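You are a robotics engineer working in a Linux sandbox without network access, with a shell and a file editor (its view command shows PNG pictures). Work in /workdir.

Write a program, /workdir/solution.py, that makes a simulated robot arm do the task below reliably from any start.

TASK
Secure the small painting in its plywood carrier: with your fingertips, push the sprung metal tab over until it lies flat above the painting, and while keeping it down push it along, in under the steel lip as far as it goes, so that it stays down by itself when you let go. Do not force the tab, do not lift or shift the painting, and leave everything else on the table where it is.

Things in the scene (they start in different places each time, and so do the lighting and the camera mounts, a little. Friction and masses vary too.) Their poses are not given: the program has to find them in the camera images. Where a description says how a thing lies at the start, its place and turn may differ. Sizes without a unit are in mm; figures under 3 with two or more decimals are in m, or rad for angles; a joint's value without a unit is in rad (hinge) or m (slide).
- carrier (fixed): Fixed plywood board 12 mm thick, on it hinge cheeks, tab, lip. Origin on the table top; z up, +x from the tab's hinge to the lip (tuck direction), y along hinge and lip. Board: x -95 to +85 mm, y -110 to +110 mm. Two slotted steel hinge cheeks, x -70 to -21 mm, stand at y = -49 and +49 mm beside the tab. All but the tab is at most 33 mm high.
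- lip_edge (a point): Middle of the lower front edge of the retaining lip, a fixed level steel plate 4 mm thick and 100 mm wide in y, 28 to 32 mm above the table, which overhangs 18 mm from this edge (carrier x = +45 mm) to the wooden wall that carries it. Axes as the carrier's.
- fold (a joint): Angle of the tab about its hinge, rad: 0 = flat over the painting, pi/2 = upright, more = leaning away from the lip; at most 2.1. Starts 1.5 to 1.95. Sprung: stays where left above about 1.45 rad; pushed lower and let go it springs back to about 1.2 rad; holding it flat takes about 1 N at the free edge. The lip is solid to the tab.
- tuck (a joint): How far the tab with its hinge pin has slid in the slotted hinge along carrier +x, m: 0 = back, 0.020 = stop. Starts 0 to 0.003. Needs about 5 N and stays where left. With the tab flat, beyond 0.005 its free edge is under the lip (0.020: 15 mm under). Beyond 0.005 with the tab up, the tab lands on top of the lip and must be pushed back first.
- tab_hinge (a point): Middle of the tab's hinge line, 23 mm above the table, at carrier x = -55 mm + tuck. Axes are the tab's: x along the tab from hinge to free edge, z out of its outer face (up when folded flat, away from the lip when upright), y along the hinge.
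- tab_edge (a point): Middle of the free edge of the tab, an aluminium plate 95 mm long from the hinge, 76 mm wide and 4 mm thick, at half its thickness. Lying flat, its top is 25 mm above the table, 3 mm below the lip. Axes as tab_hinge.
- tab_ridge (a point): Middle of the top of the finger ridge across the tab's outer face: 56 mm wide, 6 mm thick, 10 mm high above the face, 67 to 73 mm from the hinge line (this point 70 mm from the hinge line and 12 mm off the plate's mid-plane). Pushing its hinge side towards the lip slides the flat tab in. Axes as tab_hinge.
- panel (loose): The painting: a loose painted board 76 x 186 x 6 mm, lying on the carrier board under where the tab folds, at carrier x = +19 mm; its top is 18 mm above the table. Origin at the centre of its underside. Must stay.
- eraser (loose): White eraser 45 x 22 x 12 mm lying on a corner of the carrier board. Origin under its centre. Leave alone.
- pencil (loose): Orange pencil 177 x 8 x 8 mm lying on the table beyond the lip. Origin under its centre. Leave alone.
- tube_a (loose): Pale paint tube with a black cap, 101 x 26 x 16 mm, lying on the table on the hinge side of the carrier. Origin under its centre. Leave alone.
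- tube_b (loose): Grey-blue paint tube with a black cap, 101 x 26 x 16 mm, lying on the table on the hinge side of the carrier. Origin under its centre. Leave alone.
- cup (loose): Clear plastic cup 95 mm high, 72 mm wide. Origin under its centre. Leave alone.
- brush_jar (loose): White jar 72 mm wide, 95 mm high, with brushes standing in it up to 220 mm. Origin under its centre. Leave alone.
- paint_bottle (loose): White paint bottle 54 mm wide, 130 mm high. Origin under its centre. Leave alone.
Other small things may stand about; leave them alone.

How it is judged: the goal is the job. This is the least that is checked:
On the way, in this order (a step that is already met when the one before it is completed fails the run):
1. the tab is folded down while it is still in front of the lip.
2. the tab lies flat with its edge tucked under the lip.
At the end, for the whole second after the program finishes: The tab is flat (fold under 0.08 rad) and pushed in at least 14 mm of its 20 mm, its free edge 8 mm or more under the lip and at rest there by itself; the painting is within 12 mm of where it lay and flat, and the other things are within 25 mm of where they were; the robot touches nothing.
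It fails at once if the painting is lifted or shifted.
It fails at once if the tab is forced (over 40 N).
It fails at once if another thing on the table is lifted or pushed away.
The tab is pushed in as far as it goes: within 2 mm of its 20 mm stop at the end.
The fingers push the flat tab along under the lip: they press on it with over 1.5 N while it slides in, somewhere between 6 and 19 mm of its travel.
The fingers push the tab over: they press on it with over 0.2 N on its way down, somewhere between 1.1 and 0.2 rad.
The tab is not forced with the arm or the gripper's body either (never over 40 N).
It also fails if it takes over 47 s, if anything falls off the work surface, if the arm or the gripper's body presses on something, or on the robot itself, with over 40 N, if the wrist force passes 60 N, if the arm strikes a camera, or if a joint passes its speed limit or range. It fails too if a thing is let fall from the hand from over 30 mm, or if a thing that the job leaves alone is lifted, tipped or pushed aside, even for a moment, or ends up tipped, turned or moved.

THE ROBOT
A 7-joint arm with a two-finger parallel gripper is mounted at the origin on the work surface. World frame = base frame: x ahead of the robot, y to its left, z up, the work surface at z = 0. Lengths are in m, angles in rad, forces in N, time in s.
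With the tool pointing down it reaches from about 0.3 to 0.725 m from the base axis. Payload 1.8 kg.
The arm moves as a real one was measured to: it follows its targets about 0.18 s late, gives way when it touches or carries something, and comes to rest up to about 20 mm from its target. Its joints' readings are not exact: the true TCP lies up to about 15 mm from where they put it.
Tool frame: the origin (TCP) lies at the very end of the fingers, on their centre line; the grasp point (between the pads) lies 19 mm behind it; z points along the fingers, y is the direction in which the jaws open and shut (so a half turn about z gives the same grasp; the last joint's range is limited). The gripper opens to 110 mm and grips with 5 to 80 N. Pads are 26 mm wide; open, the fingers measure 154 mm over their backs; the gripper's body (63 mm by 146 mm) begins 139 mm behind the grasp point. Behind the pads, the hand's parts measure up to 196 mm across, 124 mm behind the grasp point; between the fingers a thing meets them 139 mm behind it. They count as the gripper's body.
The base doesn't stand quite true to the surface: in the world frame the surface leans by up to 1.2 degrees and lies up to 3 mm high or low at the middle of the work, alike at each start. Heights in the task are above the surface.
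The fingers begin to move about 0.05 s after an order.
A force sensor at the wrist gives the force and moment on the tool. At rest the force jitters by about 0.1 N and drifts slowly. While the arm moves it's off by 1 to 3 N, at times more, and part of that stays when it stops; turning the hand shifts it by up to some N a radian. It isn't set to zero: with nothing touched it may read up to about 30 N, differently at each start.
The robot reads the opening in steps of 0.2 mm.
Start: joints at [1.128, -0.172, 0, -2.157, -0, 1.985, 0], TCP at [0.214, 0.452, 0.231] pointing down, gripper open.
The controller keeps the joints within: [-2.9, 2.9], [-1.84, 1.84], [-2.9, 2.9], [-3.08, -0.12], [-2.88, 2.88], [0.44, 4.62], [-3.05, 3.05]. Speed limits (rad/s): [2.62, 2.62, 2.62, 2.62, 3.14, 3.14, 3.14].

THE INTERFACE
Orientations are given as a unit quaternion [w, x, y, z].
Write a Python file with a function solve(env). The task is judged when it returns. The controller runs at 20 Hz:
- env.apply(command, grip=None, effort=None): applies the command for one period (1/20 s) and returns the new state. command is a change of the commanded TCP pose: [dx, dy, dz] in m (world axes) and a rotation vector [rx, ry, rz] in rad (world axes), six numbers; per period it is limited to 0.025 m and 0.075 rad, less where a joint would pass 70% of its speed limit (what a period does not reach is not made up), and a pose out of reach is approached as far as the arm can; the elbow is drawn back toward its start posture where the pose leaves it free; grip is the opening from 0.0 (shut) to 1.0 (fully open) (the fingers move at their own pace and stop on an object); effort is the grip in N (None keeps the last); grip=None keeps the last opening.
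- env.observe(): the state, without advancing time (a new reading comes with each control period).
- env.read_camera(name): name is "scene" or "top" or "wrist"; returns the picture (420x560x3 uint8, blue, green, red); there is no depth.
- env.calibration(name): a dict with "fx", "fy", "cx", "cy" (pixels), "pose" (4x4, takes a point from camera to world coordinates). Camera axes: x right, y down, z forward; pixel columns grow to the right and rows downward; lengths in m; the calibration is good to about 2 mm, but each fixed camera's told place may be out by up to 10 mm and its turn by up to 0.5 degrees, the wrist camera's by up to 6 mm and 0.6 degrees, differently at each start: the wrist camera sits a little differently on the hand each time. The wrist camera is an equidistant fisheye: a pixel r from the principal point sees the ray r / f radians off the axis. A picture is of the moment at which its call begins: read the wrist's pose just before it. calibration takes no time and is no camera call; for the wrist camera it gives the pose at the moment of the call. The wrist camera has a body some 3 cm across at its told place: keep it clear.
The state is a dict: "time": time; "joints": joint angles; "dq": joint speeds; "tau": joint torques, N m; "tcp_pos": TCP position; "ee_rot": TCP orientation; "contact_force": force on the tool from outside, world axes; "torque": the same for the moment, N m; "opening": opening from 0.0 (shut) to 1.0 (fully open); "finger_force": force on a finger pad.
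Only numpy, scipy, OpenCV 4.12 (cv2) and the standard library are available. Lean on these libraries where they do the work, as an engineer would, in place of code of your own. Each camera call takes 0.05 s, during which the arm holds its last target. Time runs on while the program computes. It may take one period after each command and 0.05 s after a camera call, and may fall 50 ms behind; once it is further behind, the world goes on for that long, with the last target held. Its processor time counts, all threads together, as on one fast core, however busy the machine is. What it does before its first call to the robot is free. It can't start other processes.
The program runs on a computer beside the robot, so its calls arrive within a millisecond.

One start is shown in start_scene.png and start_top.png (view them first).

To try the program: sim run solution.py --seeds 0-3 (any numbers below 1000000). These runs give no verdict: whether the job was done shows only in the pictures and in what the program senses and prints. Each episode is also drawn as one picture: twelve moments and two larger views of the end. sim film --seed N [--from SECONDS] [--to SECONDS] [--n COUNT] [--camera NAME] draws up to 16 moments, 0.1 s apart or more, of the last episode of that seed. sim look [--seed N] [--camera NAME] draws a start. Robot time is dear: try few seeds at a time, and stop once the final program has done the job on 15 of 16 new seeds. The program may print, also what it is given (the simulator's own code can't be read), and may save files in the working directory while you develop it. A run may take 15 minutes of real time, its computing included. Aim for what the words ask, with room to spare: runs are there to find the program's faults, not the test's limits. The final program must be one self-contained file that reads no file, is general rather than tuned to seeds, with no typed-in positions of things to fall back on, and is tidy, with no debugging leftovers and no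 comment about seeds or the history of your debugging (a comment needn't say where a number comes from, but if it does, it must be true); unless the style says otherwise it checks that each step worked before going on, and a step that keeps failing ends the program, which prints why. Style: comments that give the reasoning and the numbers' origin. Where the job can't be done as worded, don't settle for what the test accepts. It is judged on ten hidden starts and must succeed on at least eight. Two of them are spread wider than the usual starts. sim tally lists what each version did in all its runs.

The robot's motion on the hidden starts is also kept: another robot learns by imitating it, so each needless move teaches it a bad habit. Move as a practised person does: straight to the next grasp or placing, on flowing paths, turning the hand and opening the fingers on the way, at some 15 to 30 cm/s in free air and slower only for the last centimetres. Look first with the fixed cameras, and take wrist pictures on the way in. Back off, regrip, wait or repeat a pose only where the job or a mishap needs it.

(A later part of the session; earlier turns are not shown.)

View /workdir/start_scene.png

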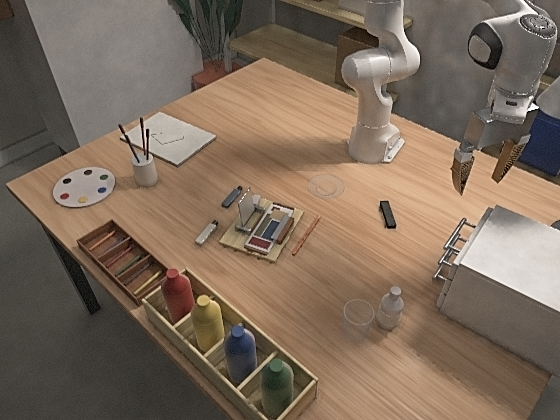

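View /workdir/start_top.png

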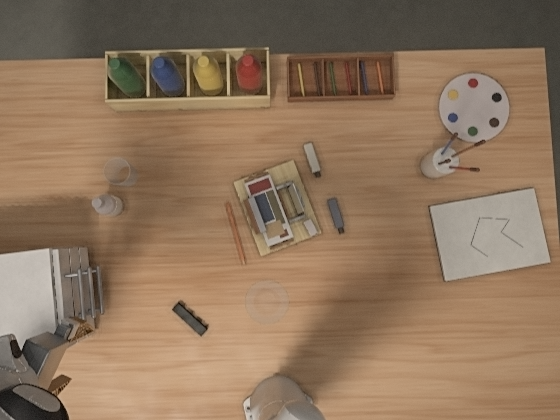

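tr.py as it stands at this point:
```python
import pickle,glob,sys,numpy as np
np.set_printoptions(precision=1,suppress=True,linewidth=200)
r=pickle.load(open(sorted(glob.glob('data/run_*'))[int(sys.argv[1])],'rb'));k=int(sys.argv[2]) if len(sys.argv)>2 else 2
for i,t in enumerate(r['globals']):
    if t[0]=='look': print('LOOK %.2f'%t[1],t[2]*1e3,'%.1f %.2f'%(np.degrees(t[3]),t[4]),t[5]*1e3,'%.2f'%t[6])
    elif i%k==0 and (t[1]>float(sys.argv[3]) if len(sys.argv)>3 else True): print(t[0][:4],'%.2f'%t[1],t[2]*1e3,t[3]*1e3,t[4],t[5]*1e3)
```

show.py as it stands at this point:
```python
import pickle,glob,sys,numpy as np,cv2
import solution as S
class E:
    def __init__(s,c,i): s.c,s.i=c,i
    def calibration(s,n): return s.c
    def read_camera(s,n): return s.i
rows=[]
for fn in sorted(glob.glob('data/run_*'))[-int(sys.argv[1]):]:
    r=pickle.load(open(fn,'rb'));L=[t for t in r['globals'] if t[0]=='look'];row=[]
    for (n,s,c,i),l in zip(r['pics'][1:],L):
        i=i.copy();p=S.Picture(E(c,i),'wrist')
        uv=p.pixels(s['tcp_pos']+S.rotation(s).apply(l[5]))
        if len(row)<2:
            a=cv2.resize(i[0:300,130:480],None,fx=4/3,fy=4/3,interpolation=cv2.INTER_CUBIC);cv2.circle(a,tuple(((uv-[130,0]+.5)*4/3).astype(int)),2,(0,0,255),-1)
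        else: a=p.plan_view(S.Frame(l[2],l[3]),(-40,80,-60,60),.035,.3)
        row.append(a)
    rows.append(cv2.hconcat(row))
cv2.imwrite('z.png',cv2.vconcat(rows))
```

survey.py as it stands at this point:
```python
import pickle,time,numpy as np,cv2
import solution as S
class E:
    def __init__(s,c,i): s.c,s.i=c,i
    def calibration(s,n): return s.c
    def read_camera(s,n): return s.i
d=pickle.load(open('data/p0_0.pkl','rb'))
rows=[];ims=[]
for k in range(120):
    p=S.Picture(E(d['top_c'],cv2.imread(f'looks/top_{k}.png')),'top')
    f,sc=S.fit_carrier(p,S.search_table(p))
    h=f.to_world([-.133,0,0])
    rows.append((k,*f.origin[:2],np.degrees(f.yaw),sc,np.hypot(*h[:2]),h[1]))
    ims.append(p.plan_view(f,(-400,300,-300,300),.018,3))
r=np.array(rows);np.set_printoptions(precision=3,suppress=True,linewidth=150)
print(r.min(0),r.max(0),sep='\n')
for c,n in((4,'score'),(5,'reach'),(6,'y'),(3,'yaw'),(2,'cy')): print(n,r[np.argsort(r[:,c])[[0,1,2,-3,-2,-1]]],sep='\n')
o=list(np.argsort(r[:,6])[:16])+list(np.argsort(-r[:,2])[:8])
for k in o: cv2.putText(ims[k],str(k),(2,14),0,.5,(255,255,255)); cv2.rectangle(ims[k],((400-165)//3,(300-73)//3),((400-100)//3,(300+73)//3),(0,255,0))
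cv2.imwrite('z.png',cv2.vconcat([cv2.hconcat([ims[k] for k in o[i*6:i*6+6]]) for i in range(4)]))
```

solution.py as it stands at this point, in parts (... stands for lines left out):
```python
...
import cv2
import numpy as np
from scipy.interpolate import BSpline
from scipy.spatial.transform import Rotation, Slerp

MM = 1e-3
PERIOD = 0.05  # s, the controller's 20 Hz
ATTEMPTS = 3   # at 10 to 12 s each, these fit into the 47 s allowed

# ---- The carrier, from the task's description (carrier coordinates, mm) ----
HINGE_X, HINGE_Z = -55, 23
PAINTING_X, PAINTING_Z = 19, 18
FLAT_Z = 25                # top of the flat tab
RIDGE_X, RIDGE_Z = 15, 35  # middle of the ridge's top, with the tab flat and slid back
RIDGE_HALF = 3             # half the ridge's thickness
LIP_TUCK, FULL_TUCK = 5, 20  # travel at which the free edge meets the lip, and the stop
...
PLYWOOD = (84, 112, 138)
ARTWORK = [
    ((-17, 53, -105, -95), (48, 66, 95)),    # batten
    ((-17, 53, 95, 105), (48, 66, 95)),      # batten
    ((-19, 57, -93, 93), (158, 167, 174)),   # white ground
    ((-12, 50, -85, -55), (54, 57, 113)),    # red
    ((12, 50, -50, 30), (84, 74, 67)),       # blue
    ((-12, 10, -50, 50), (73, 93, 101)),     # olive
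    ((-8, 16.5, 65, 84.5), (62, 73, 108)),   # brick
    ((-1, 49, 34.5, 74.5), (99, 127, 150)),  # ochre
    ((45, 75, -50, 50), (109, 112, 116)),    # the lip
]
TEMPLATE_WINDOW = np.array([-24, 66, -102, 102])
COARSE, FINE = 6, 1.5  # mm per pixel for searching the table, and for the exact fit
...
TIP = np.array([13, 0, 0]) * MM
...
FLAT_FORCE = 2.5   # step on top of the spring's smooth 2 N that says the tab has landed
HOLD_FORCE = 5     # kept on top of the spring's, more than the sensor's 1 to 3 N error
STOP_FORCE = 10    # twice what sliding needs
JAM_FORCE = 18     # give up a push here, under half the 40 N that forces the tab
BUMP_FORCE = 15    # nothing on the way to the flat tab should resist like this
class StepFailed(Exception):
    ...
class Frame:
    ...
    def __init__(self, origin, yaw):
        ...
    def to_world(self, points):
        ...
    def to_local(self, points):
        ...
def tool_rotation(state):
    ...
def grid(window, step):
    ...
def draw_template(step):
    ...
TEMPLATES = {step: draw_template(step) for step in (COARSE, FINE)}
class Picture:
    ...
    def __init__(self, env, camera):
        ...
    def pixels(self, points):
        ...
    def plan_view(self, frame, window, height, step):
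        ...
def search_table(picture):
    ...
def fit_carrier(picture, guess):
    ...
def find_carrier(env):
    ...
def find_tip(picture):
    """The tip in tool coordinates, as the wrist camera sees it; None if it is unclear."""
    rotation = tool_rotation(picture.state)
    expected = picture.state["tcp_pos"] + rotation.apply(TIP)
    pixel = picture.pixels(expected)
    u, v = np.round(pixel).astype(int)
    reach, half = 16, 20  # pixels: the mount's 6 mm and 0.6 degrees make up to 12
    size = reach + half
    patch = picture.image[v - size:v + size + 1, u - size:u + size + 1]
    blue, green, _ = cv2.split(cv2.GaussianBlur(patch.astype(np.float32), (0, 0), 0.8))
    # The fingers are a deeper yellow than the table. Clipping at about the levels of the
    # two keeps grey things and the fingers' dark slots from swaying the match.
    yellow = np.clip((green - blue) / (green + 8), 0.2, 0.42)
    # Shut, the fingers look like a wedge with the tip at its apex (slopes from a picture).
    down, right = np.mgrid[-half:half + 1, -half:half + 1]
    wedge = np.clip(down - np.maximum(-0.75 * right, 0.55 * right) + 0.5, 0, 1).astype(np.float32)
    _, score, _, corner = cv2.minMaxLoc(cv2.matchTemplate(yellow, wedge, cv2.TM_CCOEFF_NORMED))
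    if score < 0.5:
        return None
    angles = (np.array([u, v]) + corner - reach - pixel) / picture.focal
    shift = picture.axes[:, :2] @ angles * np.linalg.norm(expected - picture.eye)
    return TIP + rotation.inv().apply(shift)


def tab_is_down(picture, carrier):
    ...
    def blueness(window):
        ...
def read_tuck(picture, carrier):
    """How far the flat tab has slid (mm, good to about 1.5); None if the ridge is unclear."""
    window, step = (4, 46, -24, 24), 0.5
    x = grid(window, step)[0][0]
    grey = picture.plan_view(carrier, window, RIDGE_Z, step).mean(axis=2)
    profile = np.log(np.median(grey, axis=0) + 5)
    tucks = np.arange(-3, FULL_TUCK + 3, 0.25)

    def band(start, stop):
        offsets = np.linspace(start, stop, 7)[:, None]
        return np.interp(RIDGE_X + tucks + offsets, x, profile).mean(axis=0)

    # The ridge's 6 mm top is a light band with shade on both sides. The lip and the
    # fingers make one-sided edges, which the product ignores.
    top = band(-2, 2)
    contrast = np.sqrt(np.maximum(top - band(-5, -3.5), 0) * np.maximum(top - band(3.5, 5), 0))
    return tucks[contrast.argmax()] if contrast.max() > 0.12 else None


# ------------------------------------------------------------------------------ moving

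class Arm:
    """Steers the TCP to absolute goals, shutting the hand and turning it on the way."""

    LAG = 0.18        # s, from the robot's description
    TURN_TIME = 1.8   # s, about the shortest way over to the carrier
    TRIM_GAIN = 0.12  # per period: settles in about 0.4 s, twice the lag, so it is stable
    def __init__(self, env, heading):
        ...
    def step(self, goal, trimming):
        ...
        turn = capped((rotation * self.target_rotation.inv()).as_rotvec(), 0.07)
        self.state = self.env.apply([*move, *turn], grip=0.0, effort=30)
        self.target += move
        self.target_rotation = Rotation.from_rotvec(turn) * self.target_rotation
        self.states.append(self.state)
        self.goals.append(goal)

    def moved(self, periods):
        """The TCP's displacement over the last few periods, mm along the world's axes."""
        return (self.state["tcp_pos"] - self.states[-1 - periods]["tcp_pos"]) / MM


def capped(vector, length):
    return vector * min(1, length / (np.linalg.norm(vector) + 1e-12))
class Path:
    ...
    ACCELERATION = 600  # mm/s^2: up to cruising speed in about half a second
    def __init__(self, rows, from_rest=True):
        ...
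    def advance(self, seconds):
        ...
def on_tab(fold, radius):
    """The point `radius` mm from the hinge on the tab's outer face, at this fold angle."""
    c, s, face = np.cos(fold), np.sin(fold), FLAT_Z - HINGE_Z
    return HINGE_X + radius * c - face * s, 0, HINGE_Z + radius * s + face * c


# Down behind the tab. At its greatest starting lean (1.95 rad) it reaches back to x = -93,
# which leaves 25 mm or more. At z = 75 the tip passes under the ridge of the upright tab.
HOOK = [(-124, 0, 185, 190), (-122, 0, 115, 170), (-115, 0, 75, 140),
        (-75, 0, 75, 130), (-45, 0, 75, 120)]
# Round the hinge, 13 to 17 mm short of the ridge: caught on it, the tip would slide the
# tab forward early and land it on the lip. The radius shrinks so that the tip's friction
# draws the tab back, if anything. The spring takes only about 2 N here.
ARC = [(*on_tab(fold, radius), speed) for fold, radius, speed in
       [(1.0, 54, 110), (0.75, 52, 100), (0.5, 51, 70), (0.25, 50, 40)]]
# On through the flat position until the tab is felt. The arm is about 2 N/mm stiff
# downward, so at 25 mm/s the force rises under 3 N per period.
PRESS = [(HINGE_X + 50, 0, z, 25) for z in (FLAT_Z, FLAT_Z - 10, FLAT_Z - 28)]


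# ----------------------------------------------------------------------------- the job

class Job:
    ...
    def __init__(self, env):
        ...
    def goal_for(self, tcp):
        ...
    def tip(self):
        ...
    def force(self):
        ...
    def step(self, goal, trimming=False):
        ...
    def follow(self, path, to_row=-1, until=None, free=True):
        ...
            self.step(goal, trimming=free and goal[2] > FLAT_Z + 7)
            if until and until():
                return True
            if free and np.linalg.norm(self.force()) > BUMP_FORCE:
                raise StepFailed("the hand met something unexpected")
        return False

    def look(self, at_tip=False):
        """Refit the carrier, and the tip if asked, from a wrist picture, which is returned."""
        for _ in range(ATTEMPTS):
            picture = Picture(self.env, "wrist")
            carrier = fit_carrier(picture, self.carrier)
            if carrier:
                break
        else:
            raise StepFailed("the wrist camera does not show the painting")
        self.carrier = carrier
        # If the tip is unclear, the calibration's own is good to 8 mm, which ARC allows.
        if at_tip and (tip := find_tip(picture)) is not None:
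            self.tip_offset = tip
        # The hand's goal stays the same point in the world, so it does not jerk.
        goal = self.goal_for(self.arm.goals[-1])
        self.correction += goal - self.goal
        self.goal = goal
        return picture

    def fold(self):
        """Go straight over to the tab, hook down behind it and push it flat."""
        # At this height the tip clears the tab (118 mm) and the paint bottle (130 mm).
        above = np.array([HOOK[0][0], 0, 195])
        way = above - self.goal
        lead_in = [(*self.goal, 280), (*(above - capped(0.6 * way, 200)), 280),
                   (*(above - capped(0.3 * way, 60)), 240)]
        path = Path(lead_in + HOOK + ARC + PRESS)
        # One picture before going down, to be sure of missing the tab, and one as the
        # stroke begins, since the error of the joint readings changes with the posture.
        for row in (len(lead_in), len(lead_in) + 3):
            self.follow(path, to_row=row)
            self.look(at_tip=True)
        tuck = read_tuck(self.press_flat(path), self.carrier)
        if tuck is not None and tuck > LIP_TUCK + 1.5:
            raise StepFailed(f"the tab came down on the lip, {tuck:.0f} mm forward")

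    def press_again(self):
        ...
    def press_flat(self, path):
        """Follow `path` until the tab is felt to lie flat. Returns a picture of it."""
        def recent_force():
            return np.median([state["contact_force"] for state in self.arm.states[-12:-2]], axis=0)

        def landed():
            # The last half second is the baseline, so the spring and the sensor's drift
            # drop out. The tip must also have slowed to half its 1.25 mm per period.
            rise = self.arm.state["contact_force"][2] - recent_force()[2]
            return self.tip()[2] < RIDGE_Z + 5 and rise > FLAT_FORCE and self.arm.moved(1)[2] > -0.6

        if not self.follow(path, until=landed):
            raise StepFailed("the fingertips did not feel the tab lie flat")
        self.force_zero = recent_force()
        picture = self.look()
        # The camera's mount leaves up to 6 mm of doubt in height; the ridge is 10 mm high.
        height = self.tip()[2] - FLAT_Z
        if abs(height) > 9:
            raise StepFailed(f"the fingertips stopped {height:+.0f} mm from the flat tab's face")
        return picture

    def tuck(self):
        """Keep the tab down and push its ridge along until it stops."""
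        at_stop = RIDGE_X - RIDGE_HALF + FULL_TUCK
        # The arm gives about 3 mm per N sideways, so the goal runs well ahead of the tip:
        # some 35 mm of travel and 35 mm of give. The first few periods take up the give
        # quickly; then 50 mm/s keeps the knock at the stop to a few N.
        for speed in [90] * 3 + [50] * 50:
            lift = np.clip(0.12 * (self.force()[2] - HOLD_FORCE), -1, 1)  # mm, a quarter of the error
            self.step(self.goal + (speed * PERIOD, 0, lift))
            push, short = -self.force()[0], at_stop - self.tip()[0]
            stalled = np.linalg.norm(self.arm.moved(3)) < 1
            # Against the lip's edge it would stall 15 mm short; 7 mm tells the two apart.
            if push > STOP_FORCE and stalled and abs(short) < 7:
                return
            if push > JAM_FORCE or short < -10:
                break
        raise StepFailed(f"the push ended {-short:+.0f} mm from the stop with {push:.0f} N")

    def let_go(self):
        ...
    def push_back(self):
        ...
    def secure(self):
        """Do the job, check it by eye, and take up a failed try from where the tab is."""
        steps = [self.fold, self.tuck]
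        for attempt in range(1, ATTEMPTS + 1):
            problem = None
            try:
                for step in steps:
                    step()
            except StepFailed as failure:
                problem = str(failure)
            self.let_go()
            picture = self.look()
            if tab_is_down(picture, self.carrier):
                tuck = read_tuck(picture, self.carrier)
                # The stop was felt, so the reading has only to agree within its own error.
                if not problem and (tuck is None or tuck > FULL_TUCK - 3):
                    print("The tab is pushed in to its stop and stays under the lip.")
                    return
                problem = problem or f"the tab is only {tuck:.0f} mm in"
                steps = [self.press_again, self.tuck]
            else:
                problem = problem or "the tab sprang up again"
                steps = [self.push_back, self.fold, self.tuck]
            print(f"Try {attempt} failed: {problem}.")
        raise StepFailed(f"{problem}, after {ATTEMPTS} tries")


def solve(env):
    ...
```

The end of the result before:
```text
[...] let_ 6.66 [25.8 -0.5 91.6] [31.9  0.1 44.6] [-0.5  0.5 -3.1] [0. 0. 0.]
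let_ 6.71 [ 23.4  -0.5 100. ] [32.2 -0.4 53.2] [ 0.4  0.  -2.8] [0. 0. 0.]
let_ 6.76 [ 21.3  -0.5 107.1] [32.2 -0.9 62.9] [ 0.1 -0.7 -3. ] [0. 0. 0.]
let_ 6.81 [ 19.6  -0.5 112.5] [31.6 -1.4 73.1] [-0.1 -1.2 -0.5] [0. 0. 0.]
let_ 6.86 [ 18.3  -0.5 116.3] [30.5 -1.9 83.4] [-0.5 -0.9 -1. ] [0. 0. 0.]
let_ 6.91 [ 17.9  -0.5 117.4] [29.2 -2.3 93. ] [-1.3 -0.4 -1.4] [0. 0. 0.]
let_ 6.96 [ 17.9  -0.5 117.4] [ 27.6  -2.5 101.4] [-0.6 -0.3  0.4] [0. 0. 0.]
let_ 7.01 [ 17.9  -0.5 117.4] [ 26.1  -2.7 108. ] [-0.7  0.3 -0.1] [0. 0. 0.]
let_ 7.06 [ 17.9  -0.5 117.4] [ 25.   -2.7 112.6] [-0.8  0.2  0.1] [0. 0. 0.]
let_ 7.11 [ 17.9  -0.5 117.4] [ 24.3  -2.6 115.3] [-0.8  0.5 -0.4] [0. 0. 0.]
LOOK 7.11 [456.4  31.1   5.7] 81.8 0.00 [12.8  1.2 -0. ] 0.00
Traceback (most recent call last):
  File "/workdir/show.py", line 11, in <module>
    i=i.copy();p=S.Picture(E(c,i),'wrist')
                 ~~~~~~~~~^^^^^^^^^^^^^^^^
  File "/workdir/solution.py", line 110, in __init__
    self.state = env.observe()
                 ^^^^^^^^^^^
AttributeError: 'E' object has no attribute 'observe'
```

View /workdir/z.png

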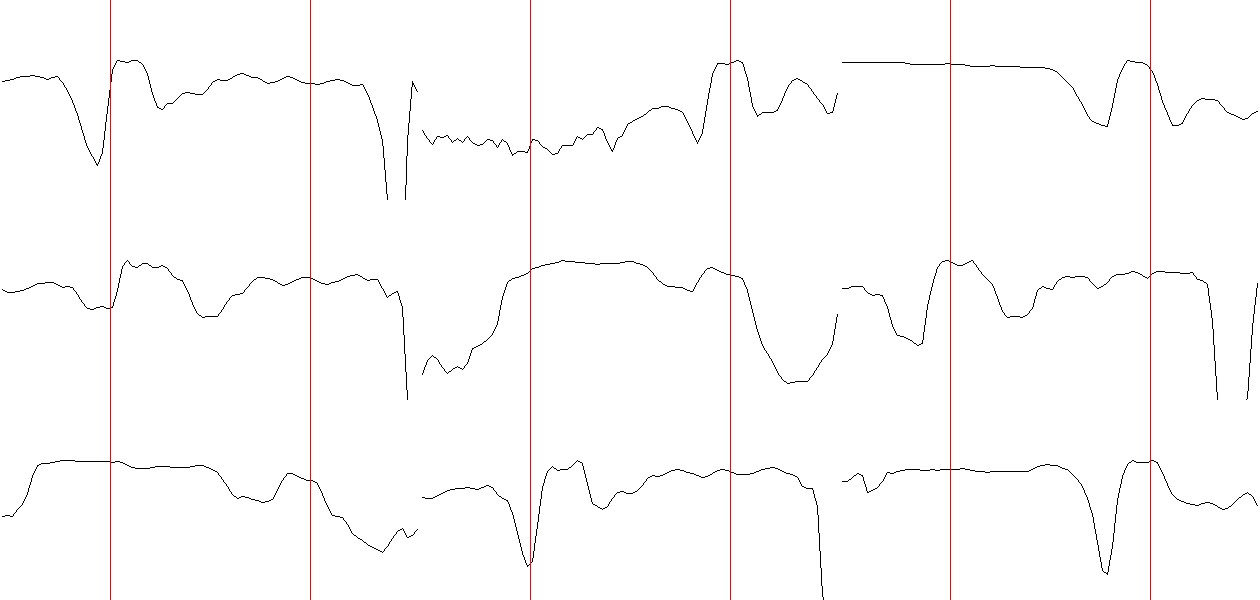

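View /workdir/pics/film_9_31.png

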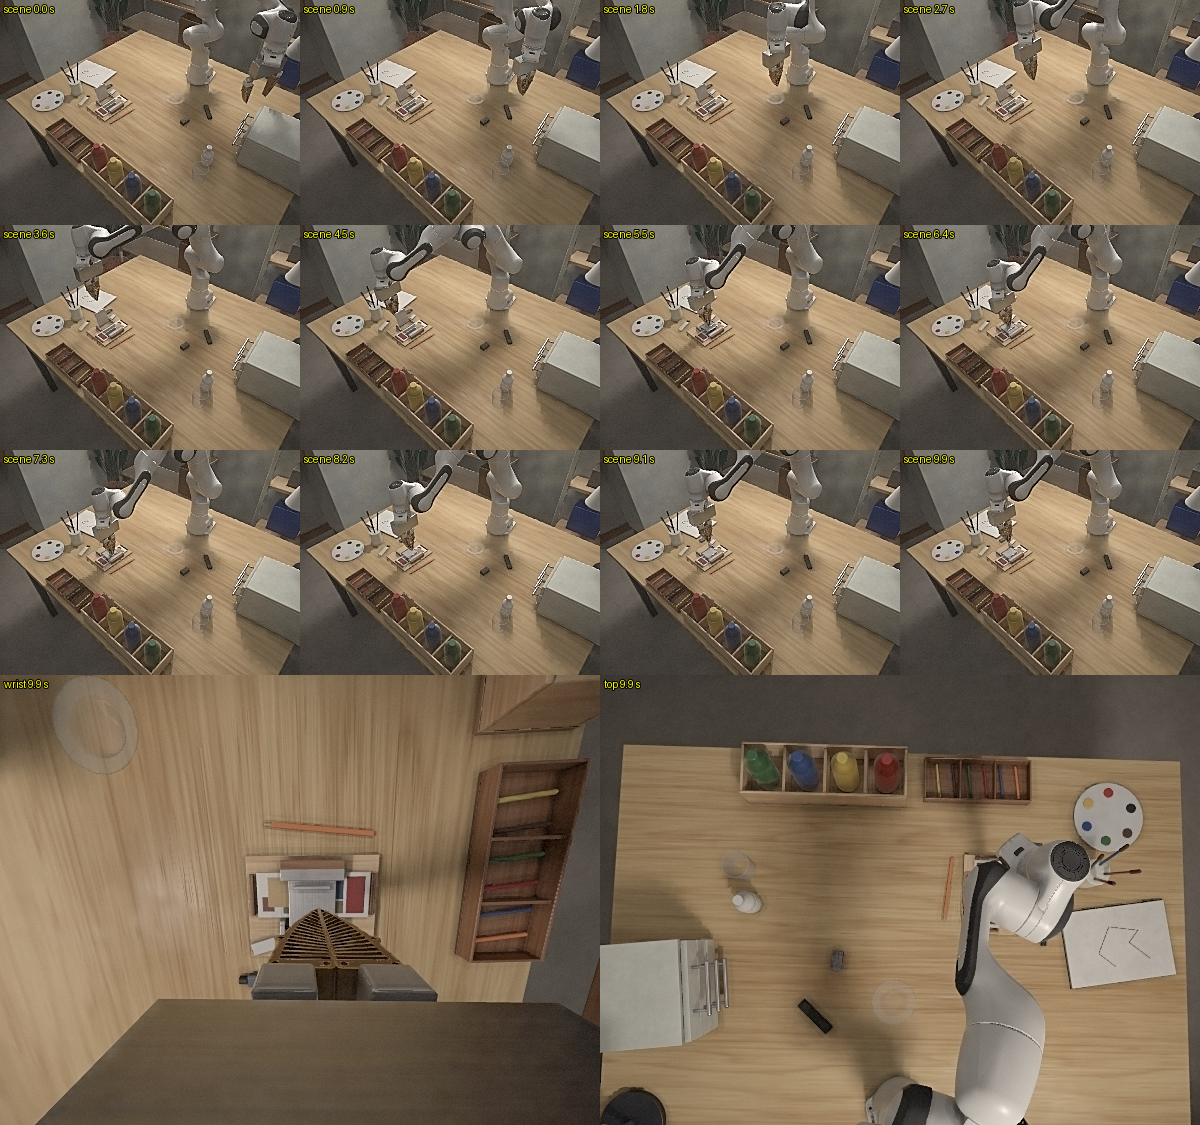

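```bash
cd /workdir; sed -i 's/    def calibration(s,n): return s.c/    def calibration(s,n): return s.c\n    def observe(s): return None/' show.py
cat > faultA.txt <<'E'

_fold = Job.fold
def fold(self):
    global ARC, PRESS
    good = ARC, PRESS
    Job.fold = _fold
    ARC = [(*on_tab(f, r), v) for f, r, v in [(1.0, 54, 110), (0.6, 55, 80), (0.42, 75, 50), (0.33, 98, 40), (0.25, 98, 30)]]
    PRESS = [(35, 0, z, 25) for z in (35, 15, -3)]
    try: _fold(self)
    finally: ARC, PRESS = good
Job.fold = fold
E
cat > faultB.txt <<'E'

_tuck = Job.tuck
def tuck(self):
    Job.tuck = _tuck
    while self.tip()[0] < 21: self.step(self.goal + (1.5, 0, np.clip(0.12 * (self.force()[2] - HOLD_FORCE), -1, 1)))
Job.tuck = tuck
E
cat solution.py hooks.txt faultA.txt wrap.txt > fa.py; sim run fa.py --seeds 3; python3 tr.py -1 4 3.5; cat solution.py hooks.txt faultB.txt wrap.txt > fb.py; sim run fb.py --seeds 4
```

```text
seed 3: ran (16.9 s, 0.1 s of it while the program computed)
  peaks (forces smoothed over 0.04 s; joint_speed as a share of its limit): {'wrist_N': 13.07, 'joint_speed': 0.31}
  printed:
    tuck read 16.75
    Try 1 failed: the tab came down on the lip, 17 mm forward.
    tuck read 1.25
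    tuck read 20.75
    The tab is pushed in to its stop and stays under the lip.
seed 3 drawn, picture: /workdir/pics/film_10_3.png
1 run
LOOK 2.85 [550.9 -21.4   0.1] 95.4 0.00 [13.5  0.5  0.1] 0.00
fold 3.60 [-80.9   0.1  75. ] [-108.6   -5.2   73.1] [-0.4  0.8 -1. ] [-0.8 -5.7 -1.3]
LOOK 3.65 [549.7 -16.6   0.1] 95.8 0.00 [14.2 -0.9  0.3] 0.00
fold 3.80 [-57.8   0.7  74.6] [-85.   -5.4  64.5] [ 0.6 -0.4 -0.9] [ 0.6 -3.7  1.5]
fold 4.00 [-33.2   0.2  70.5] [-56.2  -6.6  68.6] [-1.3 -0.4  0. ] [ 1.5 -0.1  6. ]
fold 4.20 [-15.4   0.1  60.4] [-30.6  -4.5  71.1] [-0.7 -1.3 -0.1] [1.7 3.1 7.6]
fold 4.40 [-0.6  0.  56. ] [-13.1  -1.7  64.5] [-1.3 -0.4  0.7] [1.4 4.9 6.1]
fold 4.60 [11.5  0.  55.6] [ 1.6  1.  57.2] [-1.   0.   0.7] [1.1 5.3 4.4]
fold 4.80 [21.5  0.  55.9] [ 9.7  1.8 53.8] [-3.9 -0.5 -2.1] [0.7 4.6 4.4]
fold 5.00 [30.4  0.  55.7] [12.4  1.6 52.5] [-5.6 -0.1 -2.4] [3.6 3.9 5.7]
fold 5.20 [37.4  0.  52.9] [22.6  1.2 52. ] [-5.7  0.4 -2.3] [8.5 3.3 7.4]
fold 5.40 [38.1  0.  46.7] [30.8  1.3 50.5] [-7.8 -0.6 -3. ] [11.7  2.8  8.9]
fold 5.60 [37.1  0.  41.1] [32.   1.3 48.4] [-8.1 -0.8 -2.8] [15.   2.3  9. ]
fold 5.80 [36.2  0.  35.8] [33.2  1.2 46.1] [-8.4 -1.1 -2.6] [17.5  1.8  7.2]
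fold 6.00 [35.6  0.  30.6] [35.1  1.1 41.2] [-7.7 -0.2 -1.8] [18.4  1.5  5.8]
LOOK 6.15 [552.  -12.4   5.9] 95.4 0.00 [14.2 -0.9  0.3] 0.00
let_ 6.40 [33.3  3.6 59.3] [31.2  3.2 33.2] [6.  1.4 1.2] [0. 0. 0.]
let_ 6.60 [26.6  3.6 94.4] [25.7  3.5 46.9] [4.9 1.1 0.9] [0. 0. 0.]
let_ 6.80 [ 18.2   3.6 123.2] [25.2  1.6 84.5] [8.1 0.7 1.7] [0. 0. 0.]
let_ 7.00 [ 16.9   3.6 127.1] [ 24.3   0.1 120.3] [7.9 0.6 3.9] [0. 0. 0.]
LOOK 7.10 [552.7 -17.4   5.1] 95.2 0.00 [14.2 -0.9  0.3] 0.00
push 7.20 [ 26.2   4.1 134.8] [ 27.    1.1 127.3] [-0.1  0.  -1.3] [-0.7  0.4  0.1]
push 7.40 [ 41.2   1.5 139.4] [ 30.5   2.6 129.1] [-0.4  0.4 -2. ] [-3.   1.4  1.3]
push 7.60 [ 48.2   0.3 112.2] [ 42.5   1.2 132.9] [ 0.2 -0.1 -0.2] [-4.6  2.   6.1]
push 7.80 [47.4  0.  85.6] [ 49.4   3.9 120.8] [-0.6  0.6  0.1] [-4.8  1.3  4.7]
push 8.00 [39.6  0.  62.5] [46.6  3.6 91.5] [ 0.3  0.6 -0.9] [-5.1 -0.4 -0.6]
push 8.20 [20.2  0.  53.4] [36.8  2.7 60.6] [ 0.2  0.9 -2.1] [-4.7 -1.9 -2.9]
push 8.40 [ 1.3  0.  53. ] [19.   3.5 46.2] [-0.7  0.3 -1.4] [-4.5 -2.9 -2.1]
push 8.60 [-14.8   0.   53. ] [-0.   4.1 47.1] [ 0.2 -0.3 -0.9] [-4.5 -2.9 -2.1]
push 8.80 [-28.9   0.   53. ] [-14.4   3.8  49. ] [ 1.1  0.3 -1.1] [-4.5 -2.9 -2.1]
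push 9.00 [-41.7   0.   53. ] [-23.4   3.8  50.2] [ 4.9 -0.1 -0.7] [-4.5 -2.9 -2.1]
push 9.20 [-53.7   0.   53. ] [-29.9   3.8  50.2] [ 5.7  0.8 -0.2] [-4.5 -2.9 -2.1]
push 9.40 [-65.   0.  53.] [-42.    3.8  50.2] [8.2 0.8 0.3] [-4.5 -2.9 -2.1]
push 9.60 [-63.6   1.1  53.4] [-42.6   3.9  50.5] [10.9  1.   0.5] [-4.5 -2.9 -2.1]
push 9.80 [-38.4   3.4  76.6] [-40.3   3.1  50.9] [ 1.9  1.  -0.7] [-4.5 -2.9 -2.1]
push 10.00 [-30.1   4.  112.9] [-37.9  -0.4  64.9] [-0.3  0.  -3. ] [-4.5 -2.9 -2.1]
push 10.20 [-27.7   4.  152.1] [-30.7  -1.8 103.2] [ 0.5  0.2 -0.9] [-4.5 -2.9 -2.1]
fold 10.40 [-34.7   3.7 171.9] [-27.5  -1.4 147.5] [ 1.  -0.  -0.6] [-4.5 -1.5  0.4]
fold 10.60 [-66.    2.4 179.8] [-33.4  -0.9 172.6] [ 1.1  0.2 -0.3] [-4.8  1.1  3.6]
fold 10.80 [-112.     0.5  182.9] [-64.7   3.1 181.6] [ 1.7  0.6 -1.2] [-7.1  2.6  3.4]
LOOK 10.90 [551.4 -21.7   0.9] 95.5 0.00 [13.5 -0.2  0.1] 0.00
fold 11.00 [-119.7   -1.4  151. ] [-110.3    5.6  188. ] [-2.3 -0.7  0. ] [-9.   1.7  3.2]
fold 11.20 [-119.7   -0.5  114.3] [-128.4    6.   158.4] [ 0.4 -0.3 -0. ] [-7.2 -2.8 -0.7]
fold 11.40 [-111.5   -0.1   84.3] [-126.2   -0.8  110.8] [ 0.2 -0.4 -2.7] [-3.2 -4.8 -4.3]
fold 11.60 [-86.4  -0.   75.2] [-113.5   -2.    74. ] [-0.8 -0.2 -2.8] [-0.6 -4.2 -2.3]
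LOOK 11.70 [550.5 -16.5   0.5] 95.8 0.00 [ 8.7  7.6 -1.1] 0.00
fold 11.80 [-68.2  -5.8  76.1] [-96.7 -11.7  66.2] [ 0.   0.6 -1.9] [ 0.8 -3.5  1.1]
fold 12.00 [-39.3  -1.8  72.5] [-67.1 -13.6  70.9] [-0.5 -1.1 -1.5] [ 2.2 -0.6  5.3]
fold 12.20 [-20.   -0.6  60.6] [-33.8  -8.7  72.9] [-0.5  0.1 -0.6] [2.4 3.6 6.5]
fold 12.40 [-10.9  -0.2  46.8] [-14.6  -2.7  64.1] [-0.  -0.9  0.6] [0.6 6.1 5.2]
fold 12.60 [-7.4 -0.1 37.1] [-8.5  3.5 52.4] [-0.1 -0.4  0.3] [-1.   6.2  2.5]
fold 12.80 [-6. -0. 30.] [-7.2  6.2 43.5] [ 0.2 -0.1  0.9] [-1.4  5.2  0.9]
fold 13.00 [-5.3 -0.  24.2] [-5.2  6.1 35.3] [ 0.5 -0.3  0.4] [-1.4  5.2  0.9]
fold 13.20 [-5.1 -0.  18.9] [-4.5  5.8 29.8] [0.7 0.9 5.6] [-1.4  5.2  0.9]
LOOK 13.25 [551.6 -13.5   4.8] 95.6 0.00 [ 8.7  7.6 -1.1] 0.00
tuck 13.40 [ 1.1  1.3 13.6] [-7.3  7.1 25.3] [-0.3  1.7  6.1] [-1.4  5.2  0.9]
tuck 13.60 [13.1  1.3 13.9] [-5.   6.2 25.3] [-4.4  1.8  5. ] [-1.4  5.2  0.9]
tuck 13.80 [23.1  1.3 14.2] [ 4.   3.8 25.2] [-4.2  1.5  5.8] [-1.4  5.2  0.9]
tuck 14.00 [33.1  1.3 14.4] [12.9  2.6 24.9] [-5.1  1.9  6.8] [-1.4  5.2  0.9]
tuck 14.20 [43.1  1.3 15.5] [19.6  2.3 24.7] [-5.7  2.7  7.2] [-1.4  5.2  0.9]
tuck 14.40 [53.1  1.3 16.5] [29.4  2.3 24.9] [-5.9  2.2  6.7] [-1.4  5.2  0.9]
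let_ 14.60 [50.6  4.7 21.2] [30.3  2.1 24.9] [-11.2   2.    5.5] [0. 0. 0.]
let_ 14.80 [32.9  2.1 43.4] [29.6  1.9 26.1] [-4.1  2.3  0.3] [0. 0. 0.]
let_ 15.00 [27.5  2.1 76.3] [28.7  2.2 34.8] [-1.2  0.5 -3.7] [0. 0. 0.]
let_ 15.20 [ 18.4   2.1 110. ] [27.4  0.6 66.7] [ 0.1  0.2 -1.4] [0. 0. 0.]
let_ 15.40 [ 15.2   2.1 120. ] [ 19.5  -0.7 105.3] [ 0.3 -0.3 -1. ] [0. 0. 0.]
LOOK 15.55 [552.9 -16.6   5.4] 95.3 0.00 [ 8.7  7.6 -1.1] 0.00
seed 4: ran (12.16 s, 0.11 s of it while the program computed)
  peaks (forces smoothed over 0.04 s; joint_speed as a share of its limit): {'wrist_N': 14.09, 'joint_speed': 0.23}
  printed:
    tuck read 2.5
    tuck read 8.75
    Try 1 failed: the tab is only 9 mm in.
    tuck read 19.75
    The tab is pushed in to its stop and stays under the lip.
seed 4 drawn, picture: /workdir/pics/film_11_4.png
1 run
```

```bash
cd /workdir; cat > tips.py <<'E'
import pickle,glob,sys,numpy as np,cv2
import solution as S
np.set_printoptions(precision=1,suppress=True,linewidth=250)
class E:
    def __init__(s,st,c,i): s.s,s.c,s.i=st,c,i
    def calibration(s,n): return s.c
    def read_camera(s,n): return s.i
    def observe(s): return s.s
def load(n=0):
    return [[S.Picture(E(*p[1:]),'wrist') for p in pickle.load(open(fn,'rb'))['pics'] if p[0]=='wrist'] for fn in sorted(glob.glob('data/run_*'))[-n:]]
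if __name__=='__main__':
    rows=[]
    for run in load(int(sys.argv[1])):
        t=[S.find_tip(p) for p in run];print(*[None if a is None else a[:2]*1e3 for a in t])
        run=[p for p,a in zip(run,t)];row=[]
        for p,a in list(zip(run,t))[:6]:
            u,v=np.round(p.pixels(p.state['tcp_pos']+S.tool_rotation(p.state).apply(S.TIP))).astype(int)
            c=p.image[v-36:v+37,u-36:u+37];b,g,_=cv2.split(cv2.GaussianBlur(c.astype(np.float32),(0,0),.8))
            y=cv2.cvtColor(np.clip((g-b)/(g+8)*500,0,255).astype(np.uint8),cv2.COLOR_GRAY2BGR)
            im=cv2.resize(cv2.hconcat([c,y]),None,fx=2,fy=2)
            if a is not None: cv2.circle(im,tuple(((p.pixels(p.state['tcp_pos']+S.tool_rotation(p.state).apply(a))-[u,v]+36.5)*2).astype(int)),2,(0,0,255),-1)
            row.append(im)
        while len(row)<6: row.append(row[0]*0)
        rows.append(cv2.hconcat(row))
    cv2.imwrite('z.png',cv2.vconcat(rows))
E
python3 tips.py 9
```

View /workdir/z.png

```text
[10.7  1.2] [11.4  1.2] [10.7  0.5] [ 2.5 -8. ] [ 2.5 -8.7] [10.   1.2]
[14.2 -0.2] [14.8 -1.6] [  7.3 -10.1] [10.   8.3]
[18.3 -0.9] [19.  -1.6] [17.6 -0.2] [ 11.4 -11.5]
[14.1 -3. ] [14.8 -3.8] [6.6 9.7] [6.6 9.7]
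[12.8  1.9] [12.8  1.2] [10.7  4. ] [12.1  1.9]
[16.9  4.7] [17.6  4. ] [ 9.3 -3.8] [16.2  5.4]
[14.9  4. ] [15.5  2.6] [14.2  4. ] [14.8  3.3]
[13.5  0.5] [14.2 -0.9] [8.7 9.7] [13.5  0.5] [13.5 -0.2] [8.7 7.6] [12.8  0.5] [13.5  0.5]
[16.9 -0.2] [17.6 -0.9] [12.1  6.9] None [12.1  7.6] None
```

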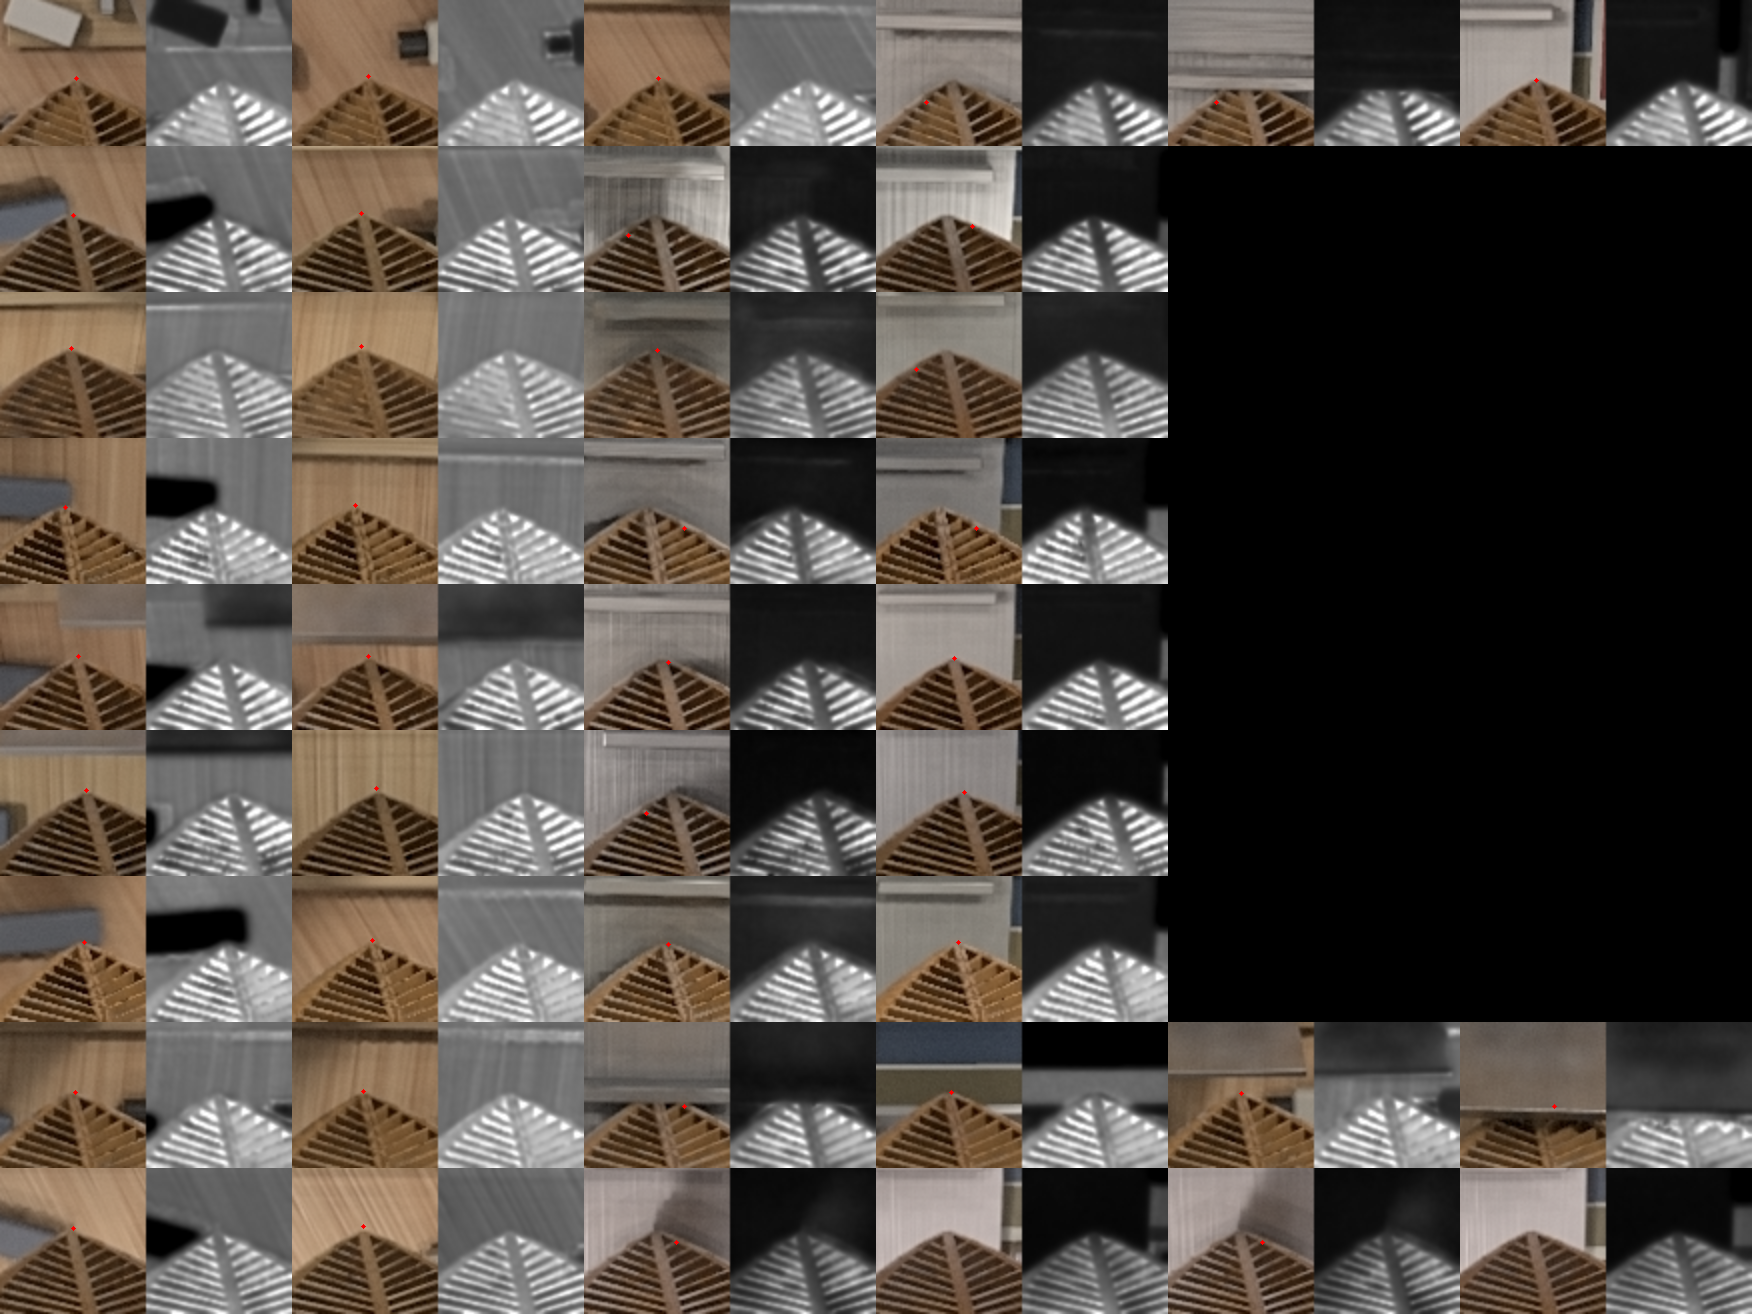

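```bash
cd /workdir; python3 - <<'E'
s=open('solution.py').read()
a=s.index("    reach, half = 16, 20");b=s.index("    # Shut, the fingers look")
s=s[:a]+'''    reach, half = 14, 28  # pixels: the mount's 6 mm and 0.6 degrees make up to 12
    size = reach + half
    patch = picture.image[v - size:v + size + 1, u - size:u + size + 1]
    blue, green, _ = cv2.split(cv2.GaussianBlur(patch.astype(np.float32), (0, 0), 0.8))
    # The fingers are a deeper yellow than the table. Clipping at about the levels of the
    # two keeps grey things and dark slots from swaying the match, and closing along the
    # rows fills the paler seam between the fingers.
    yellow = np.clip((green - blue) / (green + 8), 0.2, 0.42)
    yellow = cv2.morphologyEx(yellow, cv2.MORPH_CLOSE, np.ones((3, 13), np.uint8))
'''+s[b:]
open('solution.py','w').write(s)
E
python3 tips.py 9
```

View /workdir/z.png

```text
[10.   1.2] [10.7  0.5] [10.7  1.2] [9.4 1.9] [8.7 2.6] [10.   1.2]
[13.5 -0.2] [14.2 -0.9] [12.8  0.5] [13.5 -0.2]
[18.3 -0.9] [19.  -1.6] [16.9 -0.2] [16.9  0.5]
[13.5 -3. ] [14.1 -3.8] [12.8 -3.1] [13.5 -3. ]
[12.1  1.9] [12.1  1.9] [10.7  3.3] [11.4  1.9]
[16.2  4.7] [16.9  4.7] [14.9  6.8] [15.5  5.4]
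[14.2  4. ] [14.8  3.3] [14.2  4. ] [14.2  4. ]
[12.8  0.5] [13.5 -0.2] [12.1  1.2] [12.8  0.5] [13.5  0.5] [ 8.7 -9.4] [12.8  0.5] [12.8  0.5]
[16.2 -0.2] [16.2 -0.2] [12.8  5.4] [13.5  4. ] [12.1  6.9] [14.2  2.6]
```

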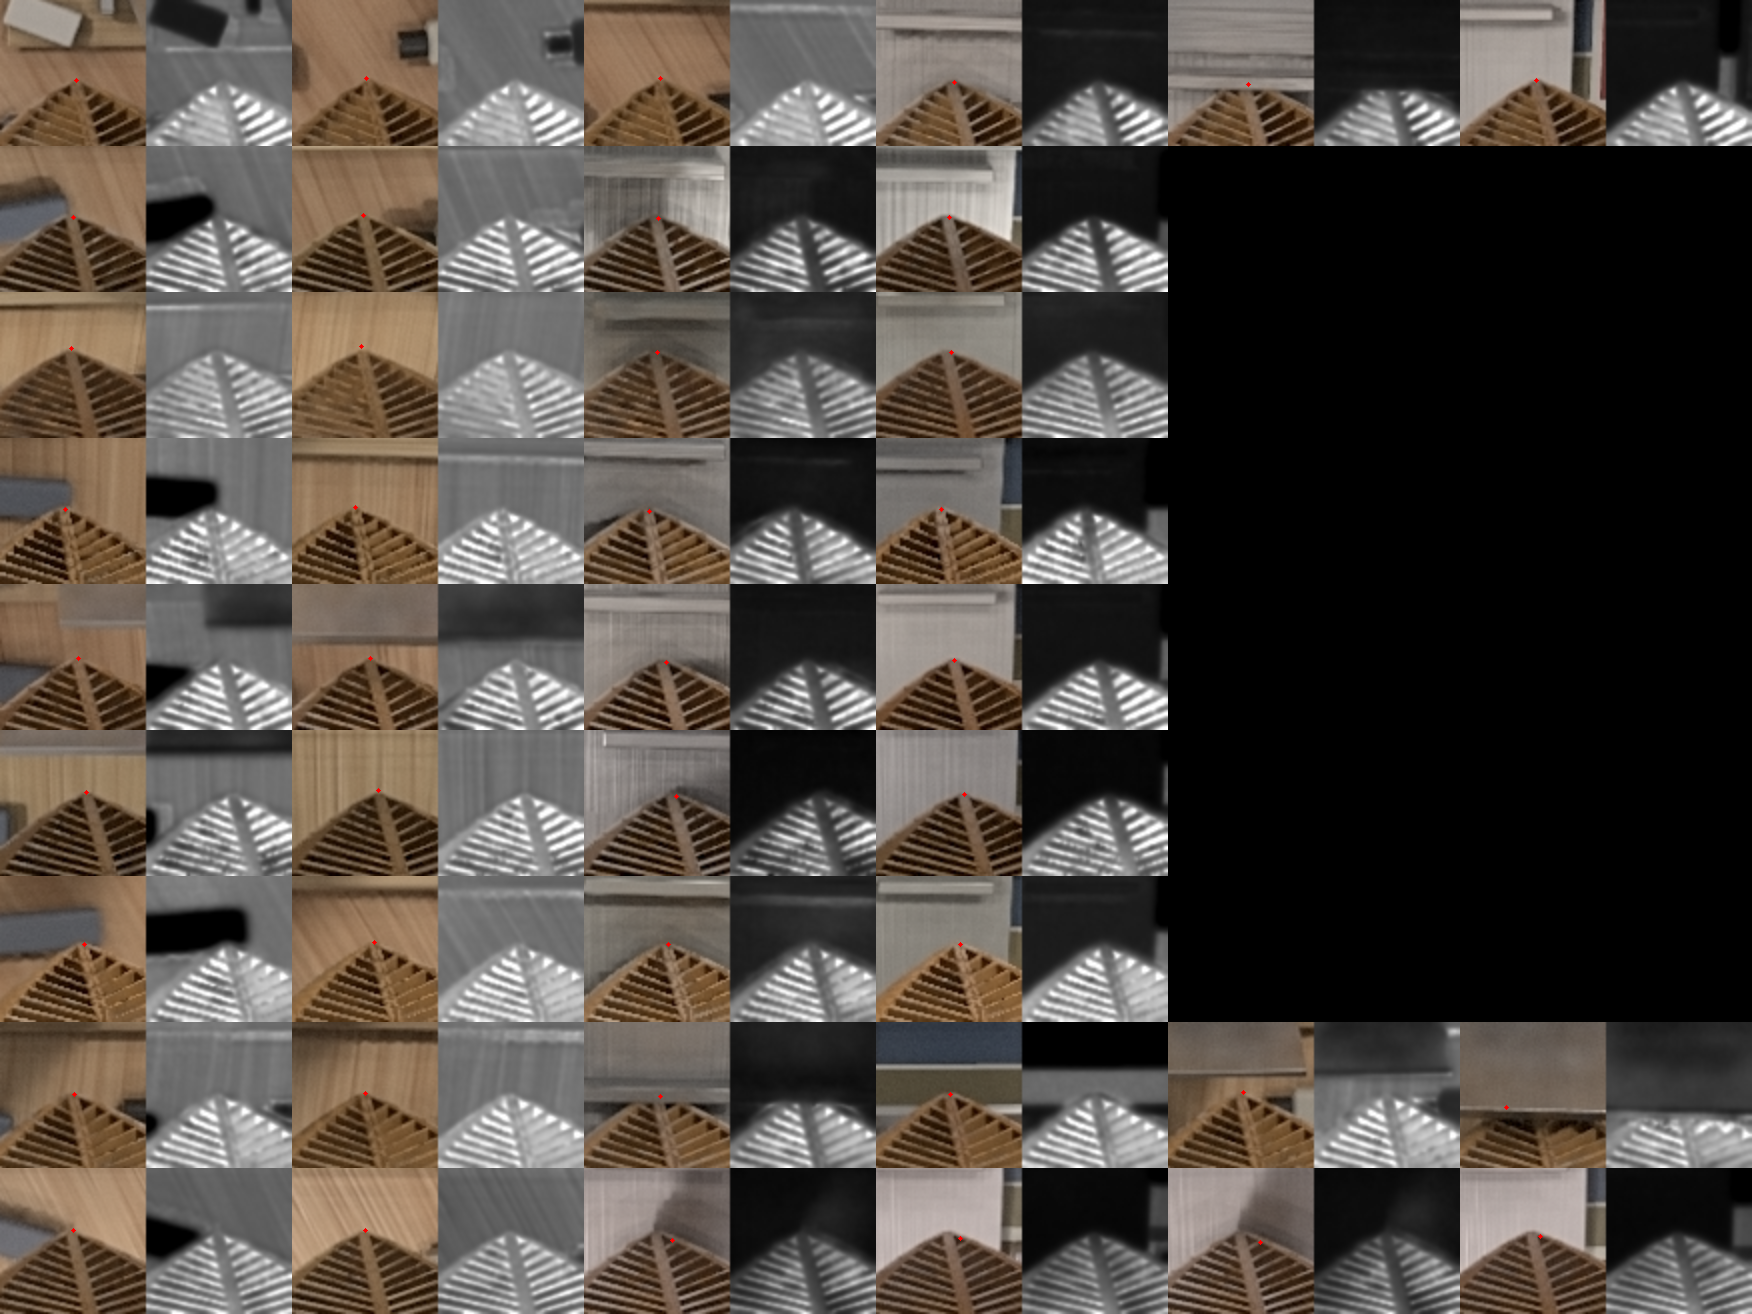

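```bash
cd /workdir; python3 - <<'E'
s=open('solution.py').read()
def rep(a,b):
    global s
    assert s.count(a)==1,a
    s=s.replace(a,b)
a=s.index("    def look(self");b=s.index("        # The hand's goal stays the same")
s=s[:a]+'''    def look(self, at_tip=False):
        """Refit the carrier, and the tip if asked, from a wrist picture.

        Returns the picture, or None if the painting is unclear; the last fit then stands.
        """
        picture = Picture(self.env, "wrist")
        carrier = fit_carrier(picture, self.carrier)
        if not carrier:
            return None
        self.carrier = carrier
        # If the tip is unclear the calibration's own stands, which is good to about 8 mm.
        if at_tip and (tip := find_tip(picture)) is not None:
            self.tip_offset = tip
'''+s[b:]
rep('''        return picture

    def fold(self):''','''        return picture

    def must_look(self, at_tip=False):
        """Like `look`, where the job cannot go on without the picture."""
        for _ in range(ATTEMPTS):
            if picture := self.look(at_tip):
                return picture
        raise StepFailed("the wrist camera does not show the painting")

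    def fold(self):''')
a=s.index("        # One picture before going down");b=s.index("        if tuck is not None and tuck > LIP_TUCK")
s=s[:a]+'''        # One picture before going down, to be sure of missing the tab; lower down, the tab
        # can hide the tip. Another as the stroke begins, since the error of the joint
        # readings changes with the posture.
        self.follow(path, to_row=len(lead_in))
        self.must_look(at_tip=True)
        self.follow(path, to_row=len(lead_in) + 3)
        self.look()
        picture = self.press_flat(path)
        tuck = read_tuck(picture, self.carrier) if picture else None
'''+s[b:]
rep("Returns a picture of it.","Returns what `look` gives there.")
rep('''            picture = self.look()
            if tab_is_down''','''            picture = self.must_look()
            if tab_is_down''')
rep('''                    print("The tab is pushed in to its stop and stays under the lip.")
''','''                    seen = "unclear" if tuck is None else f"{tuck:.1f} of {FULL_TUCK} mm"
                    print(f"Done: the tab was pushed to its stop and stays down (travel seen: {seen}).")
''')
rep("# at 10 to 12 s each, these fit into the 47 s allowed","# at about 9 s each, these fit into the 47 s allowed")
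rep('''# On through the flat position until the tab is felt. The arm is about 2 N/mm stiff
# downward, so at 25 mm/s the force rises under 3 N per period.''','''# On through the flat position until the tab is felt. At 25 mm/s the force then rises by
# only 3 to 4 N per period, so the hand stops at about 10 N.''')
rep('''        # The arm gives about 3 mm per N sideways, so the goal runs well ahead of the tip:
        # some 35 mm of travel and 35 mm of give. The first few periods take up the give
        # quickly; then 50 mm/s keeps the knock at the stop to a few N.
        for speed in [90] * 3 + [50] * 50:
            lift = np.clip(0.12 * (self.force()[2] - HOLD_FORCE), -1, 1)  # mm, a quarter of the error
''','''        # The arm was measured to give about 3 mm per N sideways, so the goal runs well ahead
        # of the tip: some 35 mm of travel and 35 mm of give. The first few periods take up
        # slack quickly; then 50 mm/s keeps the knock at the stop to about 10 N.
        for speed in [90] * 3 + [50] * 50:
            # Downward it gives about 1 mm per N: this mends an eighth of the error each period.
            lift = np.clip(0.12 * (self.force()[2] - HOLD_FORCE), -1, 1)
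''')
rep("which leaves 25 mm or more.","which leaves about 25 mm.")
rep("# per period: settles in about 0.4 s, twice the lag, so it is stable","# per period: a time constant of 0.4 s, twice the lag, is stable")
rep('''    def moved(self, periods):
        """The TCP's displacement over the last few periods, mm along the world's axes."""''','''    def moved(self, periods):
        """The TCP's displacement over the last `periods`, in mm along the world's axes."""''')
open('solution.py','w').write(s)
E
cat > sc.py <<'E'
from tips import *
import time
sc=[];ecc=cv2.findTransformECC
def f(*a):
    r=ecc(*a);sc.append(r[0]);return r
cv2.findTransformECC=f
d=pickle.load(open('data/p0_0.pkl','rb'));rng=np.random.default_rng(1);F=[]
for k in range(120):
    p=S.Picture(E(None,d['top_c'],cv2.imread(f'looks/top_{k}.png')),'top');F.append((p,S.fit_carrier(p,S.search_table(p))))
print('top true',np.sort(sc)[:4]*100,sum(f is None for p,f in F));sc.clear()
for p,f in F:
    for j in range(4):
        g=S.Frame([rng.uniform(.3,.9),rng.uniform(-.5,.5),0],rng.uniform(0,6.28))
        if np.linalg.norm(g.origin-f.origin)>.2: S.fit_carrier(p,g)
print('false',len(sc),np.sort(sc)[-5:]*100);sc.clear()
for fn in sorted(glob.glob('data/run_*')):
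    r=pickle.load(open(fn,'rb'));p=S.Picture(E(*r['pics'][0][1:]),'top');f=S.fit_carrier(p,S.search_table(p))
    for q in r['pics'][1:]: f=S.fit_carrier(S.Picture(E(*q[1:]),'wrist'),f)
print('wrist',np.sort(sc)[:4]*100);sc.clear()
for im in [d['scene'],cv2.imread('pics/look_2.png'),cv2.imread('pics/look_3.png'),cv2.imread('start_scene.png')]:
    p=S.Picture(E(None,d['scene_c'],im),'scene');f=S.fit_carrier(p,S.search_table(p));print('scene',f and (f.origin*1e3,np.degrees(f.yaw)),sc[-1])
E
python3 sc.py; python3 -m pyflakes solution.py 2>&1|head; awk 'length>105' solution.py
```

```text
top true [82.1 84.7 85.4 86.1] 0
false 295 [57.8 57.9 59.5 60.2 61.1]
wrist [80.  84.8 85.  85.9]
scene (array([ 567.7, -113.2,    0. ]), np.float64(58.511015025677516)) 0.9455594769594795
scene (array([561.6,  81.6,   0. ]), np.float64(121.02443552761787)) 0.9444088282630915
scene (array([573.6, -41.6,  -0. ]), np.float64(64.95847857171539)) 0.9317134652838133
scene (array([544.5,  12.5,   0. ]), np.float64(109.89201787085264)) 0.9351467462926869
```

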